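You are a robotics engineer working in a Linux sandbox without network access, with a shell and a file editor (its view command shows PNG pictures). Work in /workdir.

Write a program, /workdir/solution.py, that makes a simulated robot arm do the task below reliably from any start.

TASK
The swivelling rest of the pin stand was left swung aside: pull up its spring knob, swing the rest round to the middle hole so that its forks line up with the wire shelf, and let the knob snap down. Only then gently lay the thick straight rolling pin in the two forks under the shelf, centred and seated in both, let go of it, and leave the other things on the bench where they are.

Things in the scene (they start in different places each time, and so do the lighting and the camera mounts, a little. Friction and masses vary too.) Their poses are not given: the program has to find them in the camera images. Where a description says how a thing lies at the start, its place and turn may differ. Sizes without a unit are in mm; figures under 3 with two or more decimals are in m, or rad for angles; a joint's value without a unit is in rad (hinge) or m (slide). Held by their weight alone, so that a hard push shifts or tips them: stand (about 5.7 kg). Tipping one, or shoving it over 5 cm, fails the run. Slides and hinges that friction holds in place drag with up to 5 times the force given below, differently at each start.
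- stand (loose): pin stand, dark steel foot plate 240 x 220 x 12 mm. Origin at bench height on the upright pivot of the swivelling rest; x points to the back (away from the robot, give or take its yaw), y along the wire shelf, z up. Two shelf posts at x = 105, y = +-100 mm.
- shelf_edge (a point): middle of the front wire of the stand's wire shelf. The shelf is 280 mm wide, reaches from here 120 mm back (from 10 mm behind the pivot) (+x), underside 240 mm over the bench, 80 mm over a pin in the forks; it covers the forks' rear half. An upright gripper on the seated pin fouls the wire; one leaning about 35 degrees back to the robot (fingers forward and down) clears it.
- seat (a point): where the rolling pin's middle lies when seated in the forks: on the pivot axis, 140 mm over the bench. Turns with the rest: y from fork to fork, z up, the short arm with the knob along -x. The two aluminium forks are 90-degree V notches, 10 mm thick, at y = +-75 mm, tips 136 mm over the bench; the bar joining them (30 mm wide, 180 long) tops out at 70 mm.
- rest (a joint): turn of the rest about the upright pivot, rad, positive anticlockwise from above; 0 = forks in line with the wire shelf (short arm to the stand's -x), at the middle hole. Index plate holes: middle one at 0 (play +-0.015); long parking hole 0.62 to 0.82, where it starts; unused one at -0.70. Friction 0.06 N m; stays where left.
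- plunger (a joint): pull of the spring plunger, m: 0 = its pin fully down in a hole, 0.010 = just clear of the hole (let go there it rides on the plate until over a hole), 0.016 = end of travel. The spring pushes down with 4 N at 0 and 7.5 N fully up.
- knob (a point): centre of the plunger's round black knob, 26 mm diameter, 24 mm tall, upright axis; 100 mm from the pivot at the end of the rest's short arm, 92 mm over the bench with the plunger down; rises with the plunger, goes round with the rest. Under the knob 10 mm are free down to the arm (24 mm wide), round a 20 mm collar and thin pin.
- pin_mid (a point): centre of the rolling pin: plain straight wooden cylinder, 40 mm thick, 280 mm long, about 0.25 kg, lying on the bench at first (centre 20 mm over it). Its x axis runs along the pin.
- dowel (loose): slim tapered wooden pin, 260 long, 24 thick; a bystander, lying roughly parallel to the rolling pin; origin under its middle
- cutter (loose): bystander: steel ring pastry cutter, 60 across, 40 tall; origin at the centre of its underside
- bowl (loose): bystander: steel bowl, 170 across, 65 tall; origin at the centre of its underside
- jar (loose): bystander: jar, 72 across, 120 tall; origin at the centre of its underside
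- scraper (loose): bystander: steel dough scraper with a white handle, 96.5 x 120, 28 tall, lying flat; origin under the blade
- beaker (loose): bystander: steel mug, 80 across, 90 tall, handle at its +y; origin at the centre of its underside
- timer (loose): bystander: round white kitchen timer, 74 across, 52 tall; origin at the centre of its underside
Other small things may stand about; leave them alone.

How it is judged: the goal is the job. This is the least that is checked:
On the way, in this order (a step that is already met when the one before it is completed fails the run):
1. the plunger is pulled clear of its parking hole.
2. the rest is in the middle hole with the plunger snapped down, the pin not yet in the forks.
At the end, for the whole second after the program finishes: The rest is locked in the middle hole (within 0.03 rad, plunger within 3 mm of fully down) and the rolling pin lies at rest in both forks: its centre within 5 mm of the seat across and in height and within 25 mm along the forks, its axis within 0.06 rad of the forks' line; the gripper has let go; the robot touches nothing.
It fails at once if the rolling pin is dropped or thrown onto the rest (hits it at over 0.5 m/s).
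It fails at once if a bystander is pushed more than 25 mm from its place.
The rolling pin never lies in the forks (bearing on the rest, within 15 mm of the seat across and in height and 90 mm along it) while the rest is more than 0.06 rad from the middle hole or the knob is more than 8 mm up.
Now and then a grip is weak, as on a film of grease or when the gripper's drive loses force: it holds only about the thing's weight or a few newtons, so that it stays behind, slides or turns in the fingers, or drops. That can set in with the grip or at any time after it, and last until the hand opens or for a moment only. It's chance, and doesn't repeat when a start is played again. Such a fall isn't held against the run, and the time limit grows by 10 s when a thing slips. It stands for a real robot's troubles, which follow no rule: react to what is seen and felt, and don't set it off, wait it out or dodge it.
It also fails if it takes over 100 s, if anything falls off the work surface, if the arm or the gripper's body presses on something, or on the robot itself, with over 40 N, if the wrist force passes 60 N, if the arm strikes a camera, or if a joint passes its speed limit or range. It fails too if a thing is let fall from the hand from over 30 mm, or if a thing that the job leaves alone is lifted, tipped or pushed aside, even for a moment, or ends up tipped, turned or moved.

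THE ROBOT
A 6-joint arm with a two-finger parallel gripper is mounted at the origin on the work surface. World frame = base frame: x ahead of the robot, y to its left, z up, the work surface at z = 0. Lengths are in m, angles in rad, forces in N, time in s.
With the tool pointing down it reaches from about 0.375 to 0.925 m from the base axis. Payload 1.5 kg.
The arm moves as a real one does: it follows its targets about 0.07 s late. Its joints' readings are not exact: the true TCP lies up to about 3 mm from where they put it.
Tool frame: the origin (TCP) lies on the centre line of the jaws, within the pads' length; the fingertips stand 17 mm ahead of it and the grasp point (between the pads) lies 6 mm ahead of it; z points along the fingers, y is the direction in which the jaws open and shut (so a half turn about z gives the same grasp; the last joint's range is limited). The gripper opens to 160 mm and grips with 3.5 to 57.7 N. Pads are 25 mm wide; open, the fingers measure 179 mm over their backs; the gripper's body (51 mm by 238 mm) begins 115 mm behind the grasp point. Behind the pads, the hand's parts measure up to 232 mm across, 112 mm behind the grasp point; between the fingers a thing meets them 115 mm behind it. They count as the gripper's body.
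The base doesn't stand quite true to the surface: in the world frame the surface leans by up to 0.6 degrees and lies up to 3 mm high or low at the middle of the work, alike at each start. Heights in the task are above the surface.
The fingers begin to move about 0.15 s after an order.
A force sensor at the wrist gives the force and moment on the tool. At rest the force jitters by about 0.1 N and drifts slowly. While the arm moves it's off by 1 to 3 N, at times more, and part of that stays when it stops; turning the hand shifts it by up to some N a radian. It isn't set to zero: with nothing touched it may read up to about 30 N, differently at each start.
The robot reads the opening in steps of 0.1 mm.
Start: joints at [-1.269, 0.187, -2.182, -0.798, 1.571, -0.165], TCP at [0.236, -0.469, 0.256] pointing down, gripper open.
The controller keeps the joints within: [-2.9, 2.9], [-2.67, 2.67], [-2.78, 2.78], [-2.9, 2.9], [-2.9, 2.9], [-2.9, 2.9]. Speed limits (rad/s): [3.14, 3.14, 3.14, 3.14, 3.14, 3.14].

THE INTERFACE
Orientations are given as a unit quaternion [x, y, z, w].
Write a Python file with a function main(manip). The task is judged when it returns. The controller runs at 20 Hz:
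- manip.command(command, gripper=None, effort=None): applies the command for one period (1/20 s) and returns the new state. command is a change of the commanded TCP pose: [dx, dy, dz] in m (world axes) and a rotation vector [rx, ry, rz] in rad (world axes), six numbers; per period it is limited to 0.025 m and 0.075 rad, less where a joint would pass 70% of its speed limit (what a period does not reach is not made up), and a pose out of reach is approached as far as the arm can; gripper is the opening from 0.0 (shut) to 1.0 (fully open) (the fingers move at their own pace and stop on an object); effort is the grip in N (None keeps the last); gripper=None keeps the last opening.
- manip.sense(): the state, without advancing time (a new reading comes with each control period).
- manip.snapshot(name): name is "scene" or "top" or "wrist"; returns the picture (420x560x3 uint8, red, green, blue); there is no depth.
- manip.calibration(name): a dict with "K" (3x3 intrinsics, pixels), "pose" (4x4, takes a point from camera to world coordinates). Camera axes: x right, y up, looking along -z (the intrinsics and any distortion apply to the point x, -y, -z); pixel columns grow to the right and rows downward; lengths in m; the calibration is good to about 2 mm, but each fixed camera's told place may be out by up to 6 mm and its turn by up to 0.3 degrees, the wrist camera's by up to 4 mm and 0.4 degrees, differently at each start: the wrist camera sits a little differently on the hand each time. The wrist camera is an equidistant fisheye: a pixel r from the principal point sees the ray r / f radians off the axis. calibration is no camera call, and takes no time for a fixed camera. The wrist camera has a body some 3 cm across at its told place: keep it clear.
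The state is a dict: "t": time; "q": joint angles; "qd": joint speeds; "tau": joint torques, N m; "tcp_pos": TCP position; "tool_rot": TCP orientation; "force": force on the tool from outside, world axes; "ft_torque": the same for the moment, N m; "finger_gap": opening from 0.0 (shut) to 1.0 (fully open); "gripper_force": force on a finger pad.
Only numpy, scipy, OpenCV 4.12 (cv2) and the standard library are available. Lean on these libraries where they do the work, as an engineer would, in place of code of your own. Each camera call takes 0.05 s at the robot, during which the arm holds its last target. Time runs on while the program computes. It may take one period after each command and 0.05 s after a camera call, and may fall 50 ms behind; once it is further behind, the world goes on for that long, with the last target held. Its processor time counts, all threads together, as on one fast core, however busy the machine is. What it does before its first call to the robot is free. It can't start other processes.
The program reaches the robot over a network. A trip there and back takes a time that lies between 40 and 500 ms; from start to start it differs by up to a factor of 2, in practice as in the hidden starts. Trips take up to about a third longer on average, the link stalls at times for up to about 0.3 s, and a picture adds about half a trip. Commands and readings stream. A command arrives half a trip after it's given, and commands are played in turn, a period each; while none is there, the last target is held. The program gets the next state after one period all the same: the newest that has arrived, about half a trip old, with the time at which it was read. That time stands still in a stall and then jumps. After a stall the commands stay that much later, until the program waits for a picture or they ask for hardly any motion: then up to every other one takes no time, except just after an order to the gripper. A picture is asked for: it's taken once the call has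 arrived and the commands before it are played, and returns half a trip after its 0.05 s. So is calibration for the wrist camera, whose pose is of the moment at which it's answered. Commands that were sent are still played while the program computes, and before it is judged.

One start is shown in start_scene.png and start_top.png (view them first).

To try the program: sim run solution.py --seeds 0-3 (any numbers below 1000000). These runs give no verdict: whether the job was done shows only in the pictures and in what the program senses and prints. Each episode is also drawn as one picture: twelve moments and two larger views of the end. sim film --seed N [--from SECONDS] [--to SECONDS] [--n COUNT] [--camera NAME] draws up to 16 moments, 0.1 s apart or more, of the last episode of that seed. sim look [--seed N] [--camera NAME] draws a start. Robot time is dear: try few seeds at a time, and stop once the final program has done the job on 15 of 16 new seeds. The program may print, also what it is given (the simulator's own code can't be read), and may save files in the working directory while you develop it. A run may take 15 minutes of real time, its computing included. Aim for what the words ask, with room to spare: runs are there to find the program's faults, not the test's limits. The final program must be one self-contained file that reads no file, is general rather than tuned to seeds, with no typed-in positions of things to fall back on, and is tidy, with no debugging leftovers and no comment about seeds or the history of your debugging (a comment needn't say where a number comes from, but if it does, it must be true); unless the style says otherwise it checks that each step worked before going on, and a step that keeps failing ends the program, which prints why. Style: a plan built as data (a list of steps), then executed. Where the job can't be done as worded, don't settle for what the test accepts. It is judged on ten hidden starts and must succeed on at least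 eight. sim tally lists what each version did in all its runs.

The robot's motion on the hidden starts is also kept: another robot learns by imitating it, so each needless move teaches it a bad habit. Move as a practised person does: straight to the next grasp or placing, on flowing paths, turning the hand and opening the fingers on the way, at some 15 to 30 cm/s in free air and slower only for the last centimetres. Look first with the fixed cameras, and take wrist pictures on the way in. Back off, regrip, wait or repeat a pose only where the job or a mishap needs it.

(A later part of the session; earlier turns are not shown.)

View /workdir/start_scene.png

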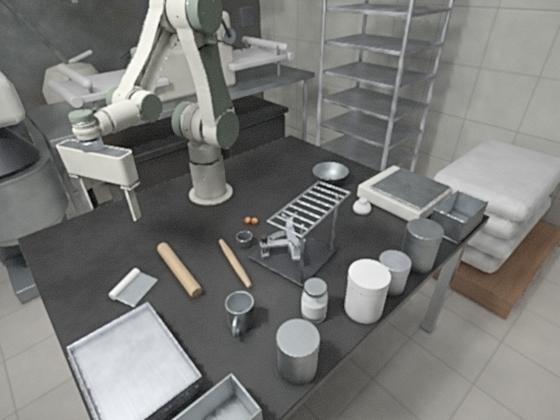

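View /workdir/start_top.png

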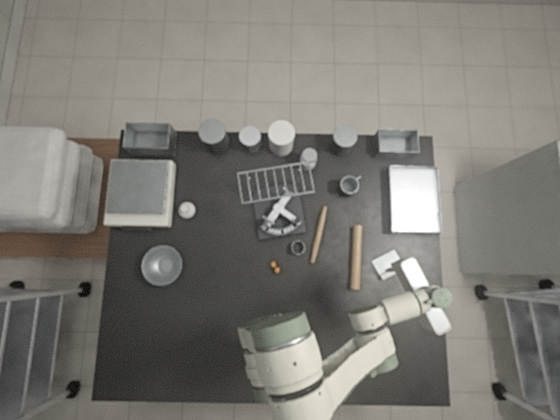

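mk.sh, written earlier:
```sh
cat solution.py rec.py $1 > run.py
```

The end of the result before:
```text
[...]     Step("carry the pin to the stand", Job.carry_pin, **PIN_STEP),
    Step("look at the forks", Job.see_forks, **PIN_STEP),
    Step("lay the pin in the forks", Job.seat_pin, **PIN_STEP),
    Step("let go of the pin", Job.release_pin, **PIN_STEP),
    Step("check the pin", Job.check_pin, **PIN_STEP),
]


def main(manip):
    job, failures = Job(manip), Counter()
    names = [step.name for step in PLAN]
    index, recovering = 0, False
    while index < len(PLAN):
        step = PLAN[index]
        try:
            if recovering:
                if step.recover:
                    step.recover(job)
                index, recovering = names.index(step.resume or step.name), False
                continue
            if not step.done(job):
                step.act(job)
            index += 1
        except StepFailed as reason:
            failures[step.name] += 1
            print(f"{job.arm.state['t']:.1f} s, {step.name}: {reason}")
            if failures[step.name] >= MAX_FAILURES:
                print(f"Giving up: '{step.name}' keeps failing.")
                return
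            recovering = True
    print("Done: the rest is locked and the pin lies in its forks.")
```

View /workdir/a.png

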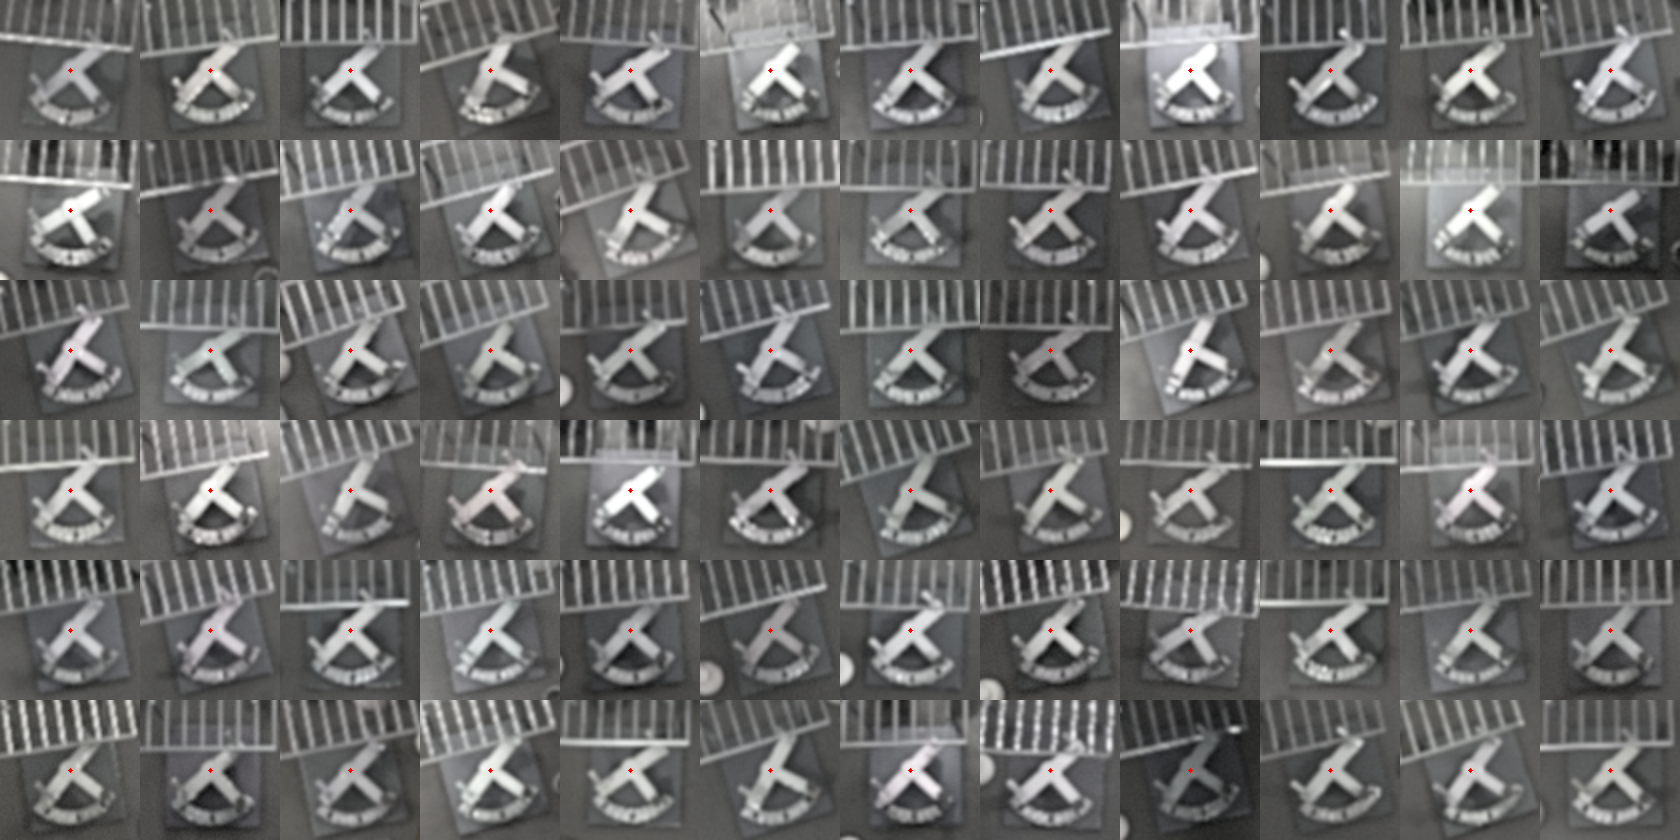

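```bash
cd /workdir && cat -n solution.py | sed -n 1,520p
```

```bash
cd /workdir && cat -n solution.py | sed -n '521,$p'; cat mk.sh rec.py inj.py i2.py
```

```bash
cd /workdir && sim tally
```

```text
     1	"""Lock the pin stand's swivelling rest in its middle hole, then lay the rolling pin in its forks.
     2	
     3	The top camera gives rough places; the wrist camera refines them by fitting edge models.
     4	The job is the list PLAN at the end of the file. Units are m, rad, N and s; edge models are in mm.
     5	"""
     6	from collections import Counter, namedtuple
     7	from contextlib import suppress
     8	from itertools import product
     9	
    10	import cv2
    11	import numpy as np
    12	from scipy.ndimage import uniform_filter1d
    13	from scipy.optimize import least_squares
    14	from scipy.spatial.transform import Rotation, Slerp
    15	
    16	PERIOD = 0.05
    17	FULL_GAP = 0.160
    18	GRASP_POINT = 0.006                 # ahead of the TCP
    19	SHOULDER_HEIGHT, SHOULDER_OFFSET = 0.3396, 0.0863
    20	UPPER_ARM, FOREARM, WRIST_LINK, HAND_LINK = 0.4205, 0.3339, 0.2065, 0.2582
    21	
    22	KNOB_ARM, KNOB_HEIGHT, KNOB_WIDTH = 0.100, 0.092, 0.026
    23	KNOB_CLEAR = 0.010                  # the pull at which the plunger leaves a hole
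    24	PARKED, HOLE_PLAY = (0.62, 0.82), 0.015
    25	SEAT_HEIGHT = 0.140
    26	SHELF_HEIGHT, WIRE_PITCH = 0.243, 0.035
    27	PIN_RADIUS, PIN_LENGTH = 0.020, 0.280
    28	
    29	KNOB_GAP, KNOB_GRIP, KNOB_PULL = 0.050, 25.0, 0.0135
    30	KNOB_LEAN = 0.18                    # keeps the wrist camera back from the shelf
    31	KNOB_TWIST = -0.40                  # hand against rest: the hand's body clears the shelf all the way round
    32	ALIGNED = 0.010                     # well within the middle hole's play
    33	SWING_LAG = 0.004                   # by which friction holds the rest back behind the hand
    34	PIN_GAP, PIN_GRIP = 0.058, 30.0
    35	LOOK_BACK = 0.135                   # from the pin, where the wrist camera sees all of it
    36	SEAT_LEAN = 0.60
    37	SEAT_SLOPE = 0.47                   # from upright: the pin's way in, between the fingers' line and the forks' mouth
    38	SEAT_BACK = 0.052                   # where that way begins
    39	CARRY_HEIGHT = 0.185                # the pin passes over the forks and under the shelf
    40	
    41	FAST, NEAR, SLOW, CREEP = 0.28, 0.12, 0.05, 0.004
    42	TURN_SPEED, JOINT_SPEED, ACCELERATION = 1.1, 1.8, 0.7
    43	BUMP_FORCE = 22.0
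    44	MAX_FAILURES = 4
    45	
    46	
    47	class StepFailed(Exception):
    48	    """A step did not have its effect."""
    49	
    50	
    51	# ---------------------------------------------------------------- geometry
    52	
    53	def pose(position=(0, 0, 0), rotvec=(0, 0, 0)):
    54	    result = np.eye(4)
    55	    result[:3, :3] = cv2.Rodrigues(np.array(rotvec, float))[0]
    56	    result[:3, 3] = position
    57	    return result
    58	
    59	
    60	def shift(x=0.0, y=0.0, z=0.0):
    61	    return pose((x, y, z))
    62	
    63	
    64	def turn(x=0.0, y=0.0, z=0.0):
    65	    return pose(rotvec=(x, y, z))
    66	
    67	
    68	def apply(frame, points):
    69	    return np.asarray(points) @ frame[:3, :3].T + frame[:3, 3]
    70	
    71	
    72	def unit(vectors):
    73	    return vectors / np.maximum(np.linalg.norm(vectors, axis=-1, keepdims=True), 1e-12)
    74	
    75	
    76	def heading(frame):
    77	    return np.arctan2(frame[1, 0], frame[0, 0])
    78	
    79	
    80	inv = np.linalg.inv
    81	HAND_DOWN = turn(x=np.pi) @ shift(z=-GRASP_POINT)       # TCP of an upright hand grasping the origin
    82	
    83	
    84	# ---------------------------------------------------------------- motion
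    85	
    86	# A waypoint, the speed towards it, and how far before and after it the corner is rounded.
    87	Via = namedtuple("Via", "pose speed blend", defaults=(0.0,))
    88	
    89	
    90	def arm_fold(position, pointing):
    91	    """The elbow's and the first wrist joint's angles for TCP positions and directions of the fingers."""
    92	    x, y, z = (position - HAND_LINK * pointing).T
    93	    radius = np.sqrt(np.maximum(x ** 2 + y ** 2 - SHOULDER_OFFSET ** 2, 0))
    94	    bearing = np.arctan2(y, x) - np.arctan2(SHOULDER_OFFSET, radius)
    95	    lean = np.arctan2(pointing.T[0] * np.cos(bearing) + pointing.T[1] * np.sin(bearing), -pointing.T[2])
    96	    out, up = radius - WRIST_LINK * np.cos(lean), z - SHOULDER_HEIGHT - WRIST_LINK * np.sin(lean)
    97	    elbow = -np.arccos(np.clip((out ** 2 + up ** 2 - UPPER_ARM ** 2 - FOREARM ** 2) / (2 * UPPER_ARM * FOREARM), -1, 1))
    98	    shoulder = np.arctan2(out, up) + np.arctan2(FOREARM * np.sin(elbow), UPPER_ARM + FOREARM * np.cos(elbow))
    99	    return elbow, np.pi / 2 - lean - shoulder + elbow
   100	
   101	
   102	def trajectory(start, vias):
   103	    """Poses, one per period, along a path with rounded corners that starts and ends at rest."""
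   104	    poses = np.array([start] + [via.pose for via in vias])
   105	    corners = poses[:, :3, 3]
   106	    lengths = np.maximum(np.linalg.norm(np.diff(corners, axis=0), axis=1), 1e-6)
   107	    count = len(vias)
   108	    along = np.linspace(0, count, 200 * count + 1)
   109	    leg = np.minimum(along.astype(int), count - 1)
   110	    points = corners[leg] + (along - leg)[:, None] * (corners[leg + 1] - corners[leg])
   111	    for k in range(1, count):
   112	        before, after = (min(vias[k - 1].blend / lengths[j], 0.5) for j in (k - 1, k))
   113	        inside = (along > k - before) & (along < k + after)
   114	        u = np.interp(along[inside], [k - before, k, k + after], [0, 0.5, 1])[:, None]
   115	        points[inside] = (corners[k] + (1 - u) ** 2 * before * (corners[k - 1] - corners[k])
   116	                          + u ** 2 * after * (corners[k + 1] - corners[k]))
   117	    slerp = Slerp(np.arange(count + 1), Rotation.from_matrix(poses[:, :3, :3]))
   118	    rotations = slerp(along)
   119	    moved = np.linalg.norm(np.diff(points, axis=0), axis=1)
   120	    turned = (rotations[1:] * rotations[:-1].inv()).magnitude()
   121	    step = np.hypot(moved, 0.1 * turned) + 1e-9
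   122	    speeds = np.array([via.speed for via in vias])[leg[:-1]]
   123	    folded = np.abs(np.diff(arm_fold(points, rotations.apply((0, 0, 1))))).max(0)
   124	    limit = step / np.maximum(np.max([moved / speeds, turned / TURN_SPEED, folded / JOINT_SPEED], axis=0), 1e-9)
   125	    squared = np.r_[0, np.minimum(limit[1:], limit[:-1]) ** 2, 0]
   126	    gain = 2 * ACCELERATION * np.r_[0, np.cumsum(step)]
   127	    squared = np.minimum(np.minimum.accumulate(squared - gain) + gain,
   128	                         np.minimum.accumulate((squared + gain)[::-1])[::-1] - gain)
   129	    speed = np.sqrt(np.maximum(squared, 0))
   130	    times = np.r_[0, np.cumsum(2 * step / (speed[1:] + speed[:-1]))]
   131	    ticks = np.arange(0, times[-1] + 2 * PERIOD, PERIOD)
   132	    positions = np.column_stack([np.interp(ticks, times, column) for column in points.T])
   133	    quats = slerp(np.interp(ticks, times, along)).as_quat()
   134	    quats[1:] *= np.cumprod(np.sign((quats[1:] * quats[:-1]).sum(1)))[:, None]
   135	    smooth = uniform_filter1d(np.hstack([positions, quats]), 3, axis=0, mode="nearest")
   136	    return [pose(row[:3], Rotation.from_quat(row[3:]).as_rotvec()) for row in smooth]
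   137	
   138	
   139	class Arm:
   140	    """Streams poses to the robot and keeps track of the commanded one."""
   141	
   142	    def __init__(self, manip):
   143	        self.manip = manip
   144	        self.state = manip.sense()
   145	        self.target = self.pose
   146	        self.opening = self.effort = None
   147	        self.known_forces = [self.force]
   148	
   149	    @property
   150	    def pose(self):
   151	        return pose(self.state["tcp_pos"], Rotation.from_quat(self.state["tool_rot"]).as_rotvec())
   152	
   153	    @property
   154	    def gap(self):
   155	        return self.state["finger_gap"] * FULL_GAP
   156	
   157	    @property
   158	    def force(self):
   159	        return np.array(self.state["force"])
   160	
   161	    def fingers(self, gap, effort=None):
   162	        """Order the fingers, starting with the next period."""
   163	        self.opening, self.effort = gap / FULL_GAP, effort
   164	
   165	    def send(self, target):
   166	        rotvec = Rotation.from_matrix(target[:3, :3] @ self.target[:3, :3].T).as_rotvec()
   167	        command = np.r_[target[:3, 3] - self.target[:3, 3], rotvec]
   168	        self.state = self.manip.command(command, self.opening, self.effort)
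   169	        self.target = target
   170	
   171	    def wait(self, timeout, until=lambda: False):
   172	        """Hold still until a condition is met; tell whether it was."""
   173	        for _ in range(round(timeout / PERIOD)):
   174	            if until():
   175	                return True
   176	            self.send(self.target)
   177	        return until()
   178	
   179	    def move(self, *vias, stop=lambda: False, bump=BUMP_FORCE, closing=None):
   180	        """Follow the vias; brake and return False when stop() says so. Fails on an unexpected force.
   181	
   182	        closing is a grip, ordered so that the fingers start to move as the hand arrives.
   183	        """
   184	        poses = trajectory(self.target, vias)
   185	        self.known_forces = [self.known_forces[-1], self.force]       # coming off a load is no bump
   186	        for k, target in enumerate(poses):
   187	            bumped = np.linalg.norm(self.force - self.known_forces, axis=1).min() > bump
   188	            if bumped or stop():
   189	                self.brake(poses[k:])
   190	                if bumped:
   191	                    raise StepFailed("the hand met something")
   192	                return False
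   193	            if closing and len(poses) - k <= 3:
   194	                self.fingers(0, closing)
   195	            self.send(target)
   196	        return True
   197	
   198	    def brake(self, ahead):
   199	        """Come to rest at the next of the poses ahead, in two shrinking steps."""
   200	        part = inv(self.target) @ ahead[0]
   201	        self.send(self.target @ pose(0.67 * part[:3, 3], 0.67 * cv2.Rodrigues(part[:3, :3])[0].ravel()))
   202	        self.send(ahead[0])
   203	
   204	    def settle(self):
   205	        """Wait until the readings have caught up with the commands."""
   206	        return self.wait(0.8, lambda: np.linalg.norm(self.state["tcp_pos"] - self.target[:3, 3]) < 0.001
   207	                         and np.abs(self.state["qd"]).max() < 0.02)
   208	
   209	    def await_grip(self, width):
   210	        """Wait for the closing fingers to bear on something; tell whether it has the given width."""
   211	        self.wait(1.5, lambda: self.gap < width - 0.005
   212	                  or (self.gap < width + 0.003 and self.state["gripper_force"] > 0.6 * self.effort))
   213	        return abs(self.gap - width) < 0.004
   214	
   215	    def snapshot(self, name):
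   216	        """A picture taken at rest; further moves start from the pose read with it."""
   217	        image = self.manip.snapshot(name)
   218	        self.state = self.manip.sense()
   219	        sent, self.target = self.target, self.pose
   220	        if np.abs(self.target - sent)[:3, 3].max() > 0.025 or np.abs(self.target - sent).max() > 0.15:
   221	            raise StepFailed("the arm isn't where it was sent")
   222	        return image
   223	
   224	
   225	# ---------------------------------------------------------------- cameras and edge fitting
   226	
   227	class View:
   228	    """A picture with its camera, and the hand's frames at that moment."""
   229	
   230	    def __init__(self, image, intrinsics, camera, fisheye, tool, gap):
   231	        self.image, self.camera, self.fisheye = image, camera, fisheye
   232	        self.focal, self.centre = intrinsics[0, 0], intrinsics[:2, 2]
   233	        self.hand = {"tool": tool, "left": tool @ shift(y=-gap / 2), "right": tool @ shift(y=gap / 2)}
   234	        self.grey = cv2.GaussianBlur(cv2.cvtColor(image, cv2.COLOR_RGB2GRAY).astype(np.float32), (0, 0), 0.6)
   235	
   236	    @property
   237	    def eye(self):
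   238	        return self.camera[:3, 3]
   239	
   240	    def project(self, points):
   241	        local = (points - self.eye) @ self.camera[:3, :3] * (1, -1, -1)
   242	        off_axis = np.hypot(local[..., 0], local[..., 1]) + 1e-12
   243	        scale = np.arctan2(off_axis, local[..., 2]) / off_axis if self.fisheye else 1 / local[..., 2]
   244	        return local[..., :2] * scale[..., None] * self.focal + self.centre
   245	
   246	    def on_plane(self, pixels, height):
   247	        flat = (pixels - self.centre) / self.focal
   248	        radius = np.linalg.norm(flat, axis=-1, keepdims=True) + 1e-12
   249	        depth = radius / np.tan(radius) if self.fisheye else np.ones_like(radius)
   250	        rays = np.concatenate([flat, depth], axis=-1) * (1, -1, -1) @ self.camera[:3, :3].T
   251	        return self.eye + rays * (height - self.eye[2]) / np.minimum(rays[..., 2:], -1e-6)
   252	
   253	    def sees(self, points, frames):
   254	        """Which points lie in the picture, not hidden by the solids of the given frames."""
   255	        pixels = self.project(points)
   256	        seen = ((pixels > 3) & (pixels < np.array(self.grey.shape[::-1]) - 4)).all(1)
   257	        for name, low, high in SOLIDS:
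   258	            if name in frames:
   259	                to_local = inv(frames[name])
   260	                start = apply(to_local, points) * 1000
   261	                ray = apply(to_local, self.eye) * 1000 - start + 1e-9
   262	                first, second = (low - start) / ray, (high - start) / ray
   263	                enter, leave = np.minimum(first, second).max(1), np.maximum(first, second).min(1)
   264	                seen &= ~((enter < leave) & (enter > 0.02) & (enter < 1))
   265	        return seen
   266	
   267	
   268	# Boxes that hide edges: frame, low corner, high corner.
   269	SOLIDS = [
   270	    ("tool", (-30, -130, -200), (27, 130, -120)),
   271	    ("left", (-26, -45, -125), (26, 0, -105)), ("right", (-26, 0, -125), (26, 45, -105)),
   272	    ("left", (-15, -13, -110), (15, 2, 19)), ("right", (-15, -2, -110), (15, 13, 19)),
   273	    ("stand", (4, -145, 238), (16, 145, 250)),
   274	    ("rest", (-16, -91, 60), (16, 91, 69)), ("rest", (-117, -13, 58), (0, 13, 69)),
   275	    ("rest", (-14, 69, 70), (14, 81, 112)), ("rest", (-14, -81, 70), (14, -69, 112)),
   276	    ("knob", (-12, -12, -12), (12, 12, 11)),
   277	    ("pin", (-142, -21, -21), (142, 21, 21)),
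   278	]
   279	
   280	# A point on the rim of a face. outward is the normal of the surface beyond the rim; contrast is +1 where
   281	# the face is brighter than what lies outside, -1 where darker, 0 where either. Unless always is set,
   282	# the point is used only while the surface beyond the rim is turned away from the camera.
   283	Edge = namedtuple("Edge", "frame point tangent face outward contrast always")
   284	UP = (0, 0, 1)
   285	
   286	
   287	def line(frame, start, end, count, face, outward, contrast=1, always=False):
   288	    return [Edge(frame, point, np.subtract(end, start), face, outward, contrast, always)
   289	            for point in np.linspace(start, end, count)]
   290	
   291	
   292	def arc(frame, radius, height, start, end, count, side, contrast=1, always=False):
   293	    """A level arc about the frame's origin; angles count from its -x axis, as the rest's do."""
   294	    return [Edge(frame, polar(radius, angle, height), polar(1, angle + np.pi / 2), UP, polar(side, angle),
   295	                 contrast, always) for angle in np.linspace(start, end, count)]
   296	
   297	
   298	def polar(radius, angle, height=0.0):
   299	    return np.array([-radius * np.cos(angle), -radius * np.sin(angle), height])
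   300	
   301	
   302	def packed(edges):
   303	    return Edge(*(np.array(column) for column in zip(*edges)))
   304	
   305	
   306	def pad_edges():
   307	    edges = []
   308	    for frame, s in (("left", -1), ("right", 1)):
   309	        inner = (0, -s, 0)
   310	        edges += line(frame, (11.3, 2.5 * s, -46), (11.3, 2.5 * s, 11), 14, (1, 0, 0), (0, s, 0), -1, True)
   311	        edges += line(frame, (-9, 2.5 * s, -50.8), (9, 2.5 * s, -50.8), 9, (0, 0, -1), (0, s, 0), -1, True)
   312	        edges += line(frame, (-11.3, 0, -46), (-11.3, 0, 11), 12, inner, (-1, 0, 0), -1, True)
   313	        edges += line(frame, (-9, 0, 15), (9, 0, 15), 7, inner, UP, -1, True)
   314	    return edges
   315	
   316	
   317	def stand_edges():
   318	    edges = arc("rest", 22, 70, np.pi - 0.6, np.pi + 0.6, 7, 1)
   319	    edges += arc("stand", 87, 30, -0.93, 0.93, 30, -1, always=True)
   320	    edges += arc("stand", 113.6, 30, -0.93, 0.93, 36, 1)
   321	    for s in (1, -1):
   322	        edges += line("rest", (-11, 90 * s, 70), (11, 90 * s, 70), 5, UP, (0, s, 0))
   323	        edges += line("rest", (-26, 12 * s, 70), (-84, 12 * s, 70), 14, UP, (0, s, 0))
   324	        edges += line("stand", polar(91, 0.98 * s, 30), polar(110, 0.98 * s, 30), 4, UP,
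   325	                      polar(s, 0.98 * s + np.pi / 2))
   326	        for side in (0.055 * s, -0.7 + 0.055 * s, 0.717 + 0.153 * s):
   327	            edges += line("stand", polar(95, side, 30), polar(106, side, 30), 6, UP,
   328	                          polar(-s, side + np.pi / 2))
   329	        for t in (1, -1):
   330	            edges += line("rest", (15 * t, 27 * s, 70), (15 * t, 86 * s, 70), 12, UP, (t, 0, 0))
   331	            edges += line("rest", (10 * t, 70 * s, 121.7), (22 * t, 70 * s, 133.7), 5, (-t, 0, 1), (0, -s, 0))
   332	            edges += line("rest", (10 * t, 80 * s, 121.7), (22 * t, 80 * s, 133.7), 5, (-t, 0, 1), (0, s, 0))
   333	            edges += line("stand", (118.3 * t, 8 * s, 12), (118.3 * t, 90 * s, 12), 6, UP, (t, 0, 0), 0)
   334	            edges += line("stand", (8 * t, 108.2 * s, 12), (95 * t, 108.2 * s, 12), 6, UP, (0, s, 0), 0)
   335	    return edges
   336	
   337	
   338	def pin_edges(eye):
   339	    """The outline of the pin as seen from a point given in the pin's frame."""
   340	    eye, radius, half = eye * 1000, PIN_RADIUS * 1000, PIN_LENGTH * 500
   341	    towards, spread = np.arctan2(eye[2], eye[1]), np.arccos(radius / np.hypot(eye[1], eye[2]))
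   342	    face = (0, eye[1], eye[2])
   343	    edges = []
   344	    for side, s in (("one side", 1), ("other side", -1)):
   345	        out = np.array([0, np.cos(towards + s * spread), np.sin(towards + s * spread)])
   346	        edges += line(side, radius * out - (half - 10, 0, 0), radius * out + (half - 10, 0, 0), 40,
   347	                      face, out, always=True)
   348	        for angle in towards + np.linspace(-0.7, 0.7, 12):
   349	            rim = (s * half, radius * np.cos(angle), radius * np.sin(angle))
   350	            edges.append(Edge("pin", rim, (0, -rim[2], rim[1]), face, (s, 0, 0), 1, False))
   351	    return packed(edges)
   352	
   353	
   354	KNOB_RIM = arc("knob", 12.6, 12, 0, 6.2, 60, 1, -1, True)
   355	PAD_EDGES, KNOB_EDGES = packed(pad_edges()), packed(KNOB_RIM)
   356	STAND_EDGES, STAND_AND_KNOB_EDGES = packed(stand_edges()), packed(stand_edges() + KNOB_RIM)
   357	
   358	
   359	def placed(edges, frames, vectors=None):
   360	    """The edges' points, or the given directions attached to them, in the world."""
   361	    result = np.zeros((len(edges.frame), 3))
   362	    for name, frame in frames.items():
   363	        mine = edges.frame == name
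   364	        result[mine] = apply(frame, edges.point[mine] / 1000) if vectors is None else vectors[mine] @ frame[:3, :3].T
   365	    return result
   366	
   367	
   368	def outline(view, edges, frames, hiding):
   369	    """The edges that show in a view, their pixels and their outward normals in the picture."""
   370	    points = placed(edges, frames)
   371	    to_eye = unit(view.eye - points)
   372	    face, outward, tangent = (unit(placed(edges, frames, v)) for v in (edges.face, edges.outward, edges.tangent))
   373	    shown = (((face * to_eye).sum(1) > 0.08) & (edges.always | ((outward * to_eye).sum(1) < 0.02))
   374	             & view.sees(points, hiding))
   375	    pixels = view.project(points)
   376	    normals = unit(view.project(points + 1e-4 * tangent) - pixels)[:, ::-1] * (1, -1)
   377	    normals *= np.sign(((view.project(points + 1e-4 * outward) - pixels) * normals).sum(1))[:, None]
   378	    if shown.sum() < 12:
   379	        raise StepFailed("too little is in view")
   380	    return Edge(*(column[shown] for column in edges)), pixels[shown], normals[shown]
   381	
   382	
   383	def sample(channel, pixels):
   384	    return cv2.remap(channel, pixels.astype(np.float32), None, cv2.INTER_CUBIC, borderMode=cv2.BORDER_REPLICATE)
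   385	
   386	
   387	def nearest_steps(channel, pixels, normals, contrast, reach):
   388	    """The strongest step within reach along each normal: its pixel, and whether there is one."""
   389	    offsets = np.arange(-reach - 1, reach + 1.01, 0.5)
   390	    across = pixels[:, None] + offsets[:, None] * normals[:, None]
   391	    sideways = (normals[:, ::-1] * (1, -1))[:, None]
   392	    profile = sum(sample(channel, across + k * sideways) for k in (-1, 0, 1)) / 3
   393	    slope = profile[:, :-2] - profile[:, 2:]
   394	    slope = np.where(contrast[:, None] == 0, np.abs(slope), slope * contrast[:, None])
   395	    best = np.argmax(slope[:, 1:-1] * np.exp(-0.5 * (offsets[2:-2] / reach) ** 2), axis=1) + 1
   396	    before, peak, after = (slope[np.arange(len(best)), best + k] for k in (-1, 0, 1))
   397	    offset = offsets[best + 1] + 0.25 * (before - after) / np.minimum(before - 2 * peak + after, -1e-6)
   398	    return pixels + offset[:, None] * normals, (peak >= np.maximum(before, after)) & (peak > 2.5)
   399	
   400	
   401	def fit_edges(view, channel, edges, frames_of, spread, reaches, hiding, start=None):
   402	    """Fit the parameters of frames_of, each expected within its spread of zero, to a picture's edges.
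   403	
   404	    Returns them, with the share of the visible outline that the picture bears out.
   405	    """
   406	    spread = np.array(spread)
   407	    params = np.zeros(len(spread)) if start is None else start
   408	    for reach in reaches:
   409	        frames = frames_of(params)
   410	        shown, pixels, normals = outline(view, edges, frames, {**frames, **hiding} if hiding else {})
   411	        steps, found = nearest_steps(channel, pixels, normals, shown.contrast, reach)
   412	
   413	        def misfit(scaled):
   414	            moved = view.project(placed(shown, frames_of(scaled * spread)))
   415	            return np.r_[((moved - steps) * normals).sum(1)[found], 0.5 * scaled]
   416	
   417	        softness = max(0.5, reach / 5)
   418	
   419	        def loss(squares):
   420	            terms = np.array([np.log1p(squares), 1 / (1 + squares), np.zeros_like(squares)])
   421	            terms[0, -len(spread):], terms[1, -len(spread):] = squares[-len(spread):], 1
   422	            return terms
   423	
   424	        result = least_squares(misfit, params / spread, loss=loss, f_scale=softness, max_nfev=5)
   425	        params = result.x * spread
   426	    return params, np.sum(np.abs(result.fun[:found.sum()]) < 1.0) / len(pixels)
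   427	
   428	
   429	# ---------------------------------------------------------------- finding things
   430	
   431	def wrist_mount_error(view, reaches=(13, 9, 6, 5)):
   432	    """The move that takes the wrist camera's told pose to its true one, from the finger pads' outlines."""
   433	    def frames_of(params):
   434	        moved = view.camera @ inv(pose(params[:3], params[3:])) @ inv(view.camera)
   435	        return {name: moved @ frame for name, frame in view.hand.items()}
   436	
   437	    spread, ribless = [0.003] * 3 + [0.004] * 3, cv2.morphologyEx(view.grey, cv2.MORPH_OPEN, np.ones((5, 5)))
   438	    params = fit_edges(view, ribless, PAD_EDGES, frames_of, spread, reaches, {})[0]
   439	    params, share = fit_edges(view, view.grey, PAD_EDGES, frames_of, spread, (3, 2), {}, params)
   440	    if share < 0.4:
   441	        raise StepFailed("the finger pads can't be made out")
   442	    return pose(params[:3], params[3:])
   443	
   444	
   445	def find_stand(view):
   446	    """The stand's rough pose, by matching the grid of its wire shelf in a view from above."""
   447	    cell, half = 0.004, 46
   448	    ridges = np.minimum(cv2.morphologyEx(np.log(view.grey + 10), cv2.MORPH_TOPHAT, np.ones((5, 5))), 0.35)
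   449	    grid = np.stack(np.meshgrid(np.arange(0.25, 1.1, cell), np.arange(-0.7, 0.7, cell), SHELF_HEIGHT,
   450	                                indexing="ij"), axis=-1)[:, :, 0]
   451	    plan = sample(ridges, view.project(grid))
   452	    wires = [((-0.06, y, 0), (0.06, y, 0)) for y in WIRE_PITCH * np.arange(-4, 5)]
   453	    wires += [((x, -0.14, 0), (x, 0.14, 0)) for x in (-0.062, -0.058, 0.058, 0.062)]
   454	    best, stand = 0, None
   455	    for yaw in np.arange(-0.7, 0.71, 0.035):
   456	        ends = (apply(turn(z=yaw), wires)[..., 1::-1] / cell + half) * 16
   457	        template = cv2.polylines(np.zeros((2 * half + 1,) * 2, np.float32), np.int32(ends), False, 1, shift=4)
   458	        template = cv2.GaussianBlur(template, (0, 0), 0.7) - cv2.GaussianBlur(template, (0, 0), 3)
   459	        _, score, _, (col, row) = cv2.minMaxLoc(
   460	            cv2.matchTemplate(plan, template / np.linalg.norm(template), cv2.TM_CCORR))
   461	        if score > best:
   462	            best, stand = score, shift(*grid[row + half, col + half, :2]) @ turn(z=yaw) @ shift(x=-0.07)
   463	    if best < 1.5:
   464	        raise StepFailed("the wire shelf isn't in view")
   465	    # The match can be out by a wire; the bright index plate and the parked rest settle which one.
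   466	    bright = np.vstack([[polar(KNOB_ARM, angle, 0.03) for angle in np.linspace(-0.6, 0.55, 16)],
   467	                        apply(turn(z=np.mean(PARKED)), np.linspace((0, -0.05, 0.07), (0, 0.06, 0.07), 12)),
   468	                        np.linspace((0, 0, 0.07), polar(0.07, np.mean(PARKED), 0.07), 8)])
   469	    return max((stand @ shift(y=k * WIRE_PITCH) for k in range(-2, 3)),
   470	               key=lambda place: sample(view.grey, view.project(apply(place, bright))[None]).mean())
   471	
   472	
   473	def stand_frames(stand, angle, pull=0.0):
   474	    rest = stand @ turn(z=angle)
   475	    return {"stand": stand, "rest": rest, "knob": rest @ shift(-KNOB_ARM, 0, KNOB_HEIGHT + pull)}
   476	
   477	
   478	def search_stand(view, stand, yaws, angles):
   479	    """Slide the stand's outline over a wrist picture for each turn of it and of the rest; return the best match."""
   480	    blurred = cv2.GaussianBlur(np.log(view.grey + 20), (0, 0), 1.5)
   481	    slopes = np.pad(np.dstack(np.gradient(blurred)[::-1]), ((40, 40), (40, 40), (0, 0)))
   482	    slides = np.mgrid[-36:37:3, -36:37:3].reshape(2, -1).T
   483	    matches = []
   484	    for yaw, angle in product(yaws, angles):
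   485	        frames = stand_frames(stand @ turn(z=yaw), angle)
   486	        shown, pixels, normals = outline(view, STAND_EDGES, frames, {**frames, **view.hand})
   487	        at = np.rint(pixels).astype(int) + slides[:, None] + 40
   488	        fall = -np.einsum("snk,nk->sn", slopes[at[..., 1], at[..., 0]], normals * shown.contrast[:, None])
   489	        scores = np.clip(fall, -0.06, 0.06).sum(1)
   490	        matches.append((scores.max(), yaw, angle, slides[scores.argmax()]))
   491	    _, yaw, angle, slide = max(matches, key=lambda match: match[0])
   492	    middle = apply(stand, (-0.04, 0, 0.05))
   493	    return shift(*(view.on_plane(view.project(middle) + slide, middle[2]) - middle)) @ stand @ turn(z=yaw), angle
   494	
   495	
   496	def fit_stand(view, stand, angle, spread, hiding):
   497	    """The stand's pose, the rest's angle and the knob's pull, refined on a wrist picture.
   498	
   499	    spread is for the stand's place, its yaw and the angle.
   500	    """
   501	    upright, pull = shift(*stand[:3, 3]) @ turn(z=heading(stand)), 0.0
   502	
   503	    def frames_of(params):
   504	        return stand_frames(upright @ pose(params[:3], params[3:6]), angle + params[6], pull + params[7])
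   505	
   506	    spread = [spread[0]] * 3 + [0.002, 0.002, spread[1], spread[2], 0.002]
   507	    params = fit_edges(view, view.grey, STAND_EDGES, frames_of, spread, (8, 5, 3), hiding)[0]
   508	    pull = measure_pull(view, frames_of(params)["stand"], angle + params[6])
   509	    params, share = fit_edges(view, view.grey, STAND_AND_KNOB_EDGES, frames_of, spread, (3, 2), hiding, params)
   510	    if share < 0.4:
   511	        raise StepFailed("the stand can't be made out")
   512	    return frames_of(params)["stand"], angle + params[6], pull
   513	
   514	
   515	def measure_pull(view, stand, angle):
   516	    """How far the knob is up: where the rim of its dark top stands out most."""
   517	    def rim_contrast(pull):
   518	        _, pixels, normals = outline(view, KNOB_EDGES, stand_frames(stand, angle, pull), {})
   519	        inside, outside = sample(view.grey, np.array([pixels - normals, pixels + normals]))
   520	        return np.clip(outside - inside, 0, 60).sum()
```

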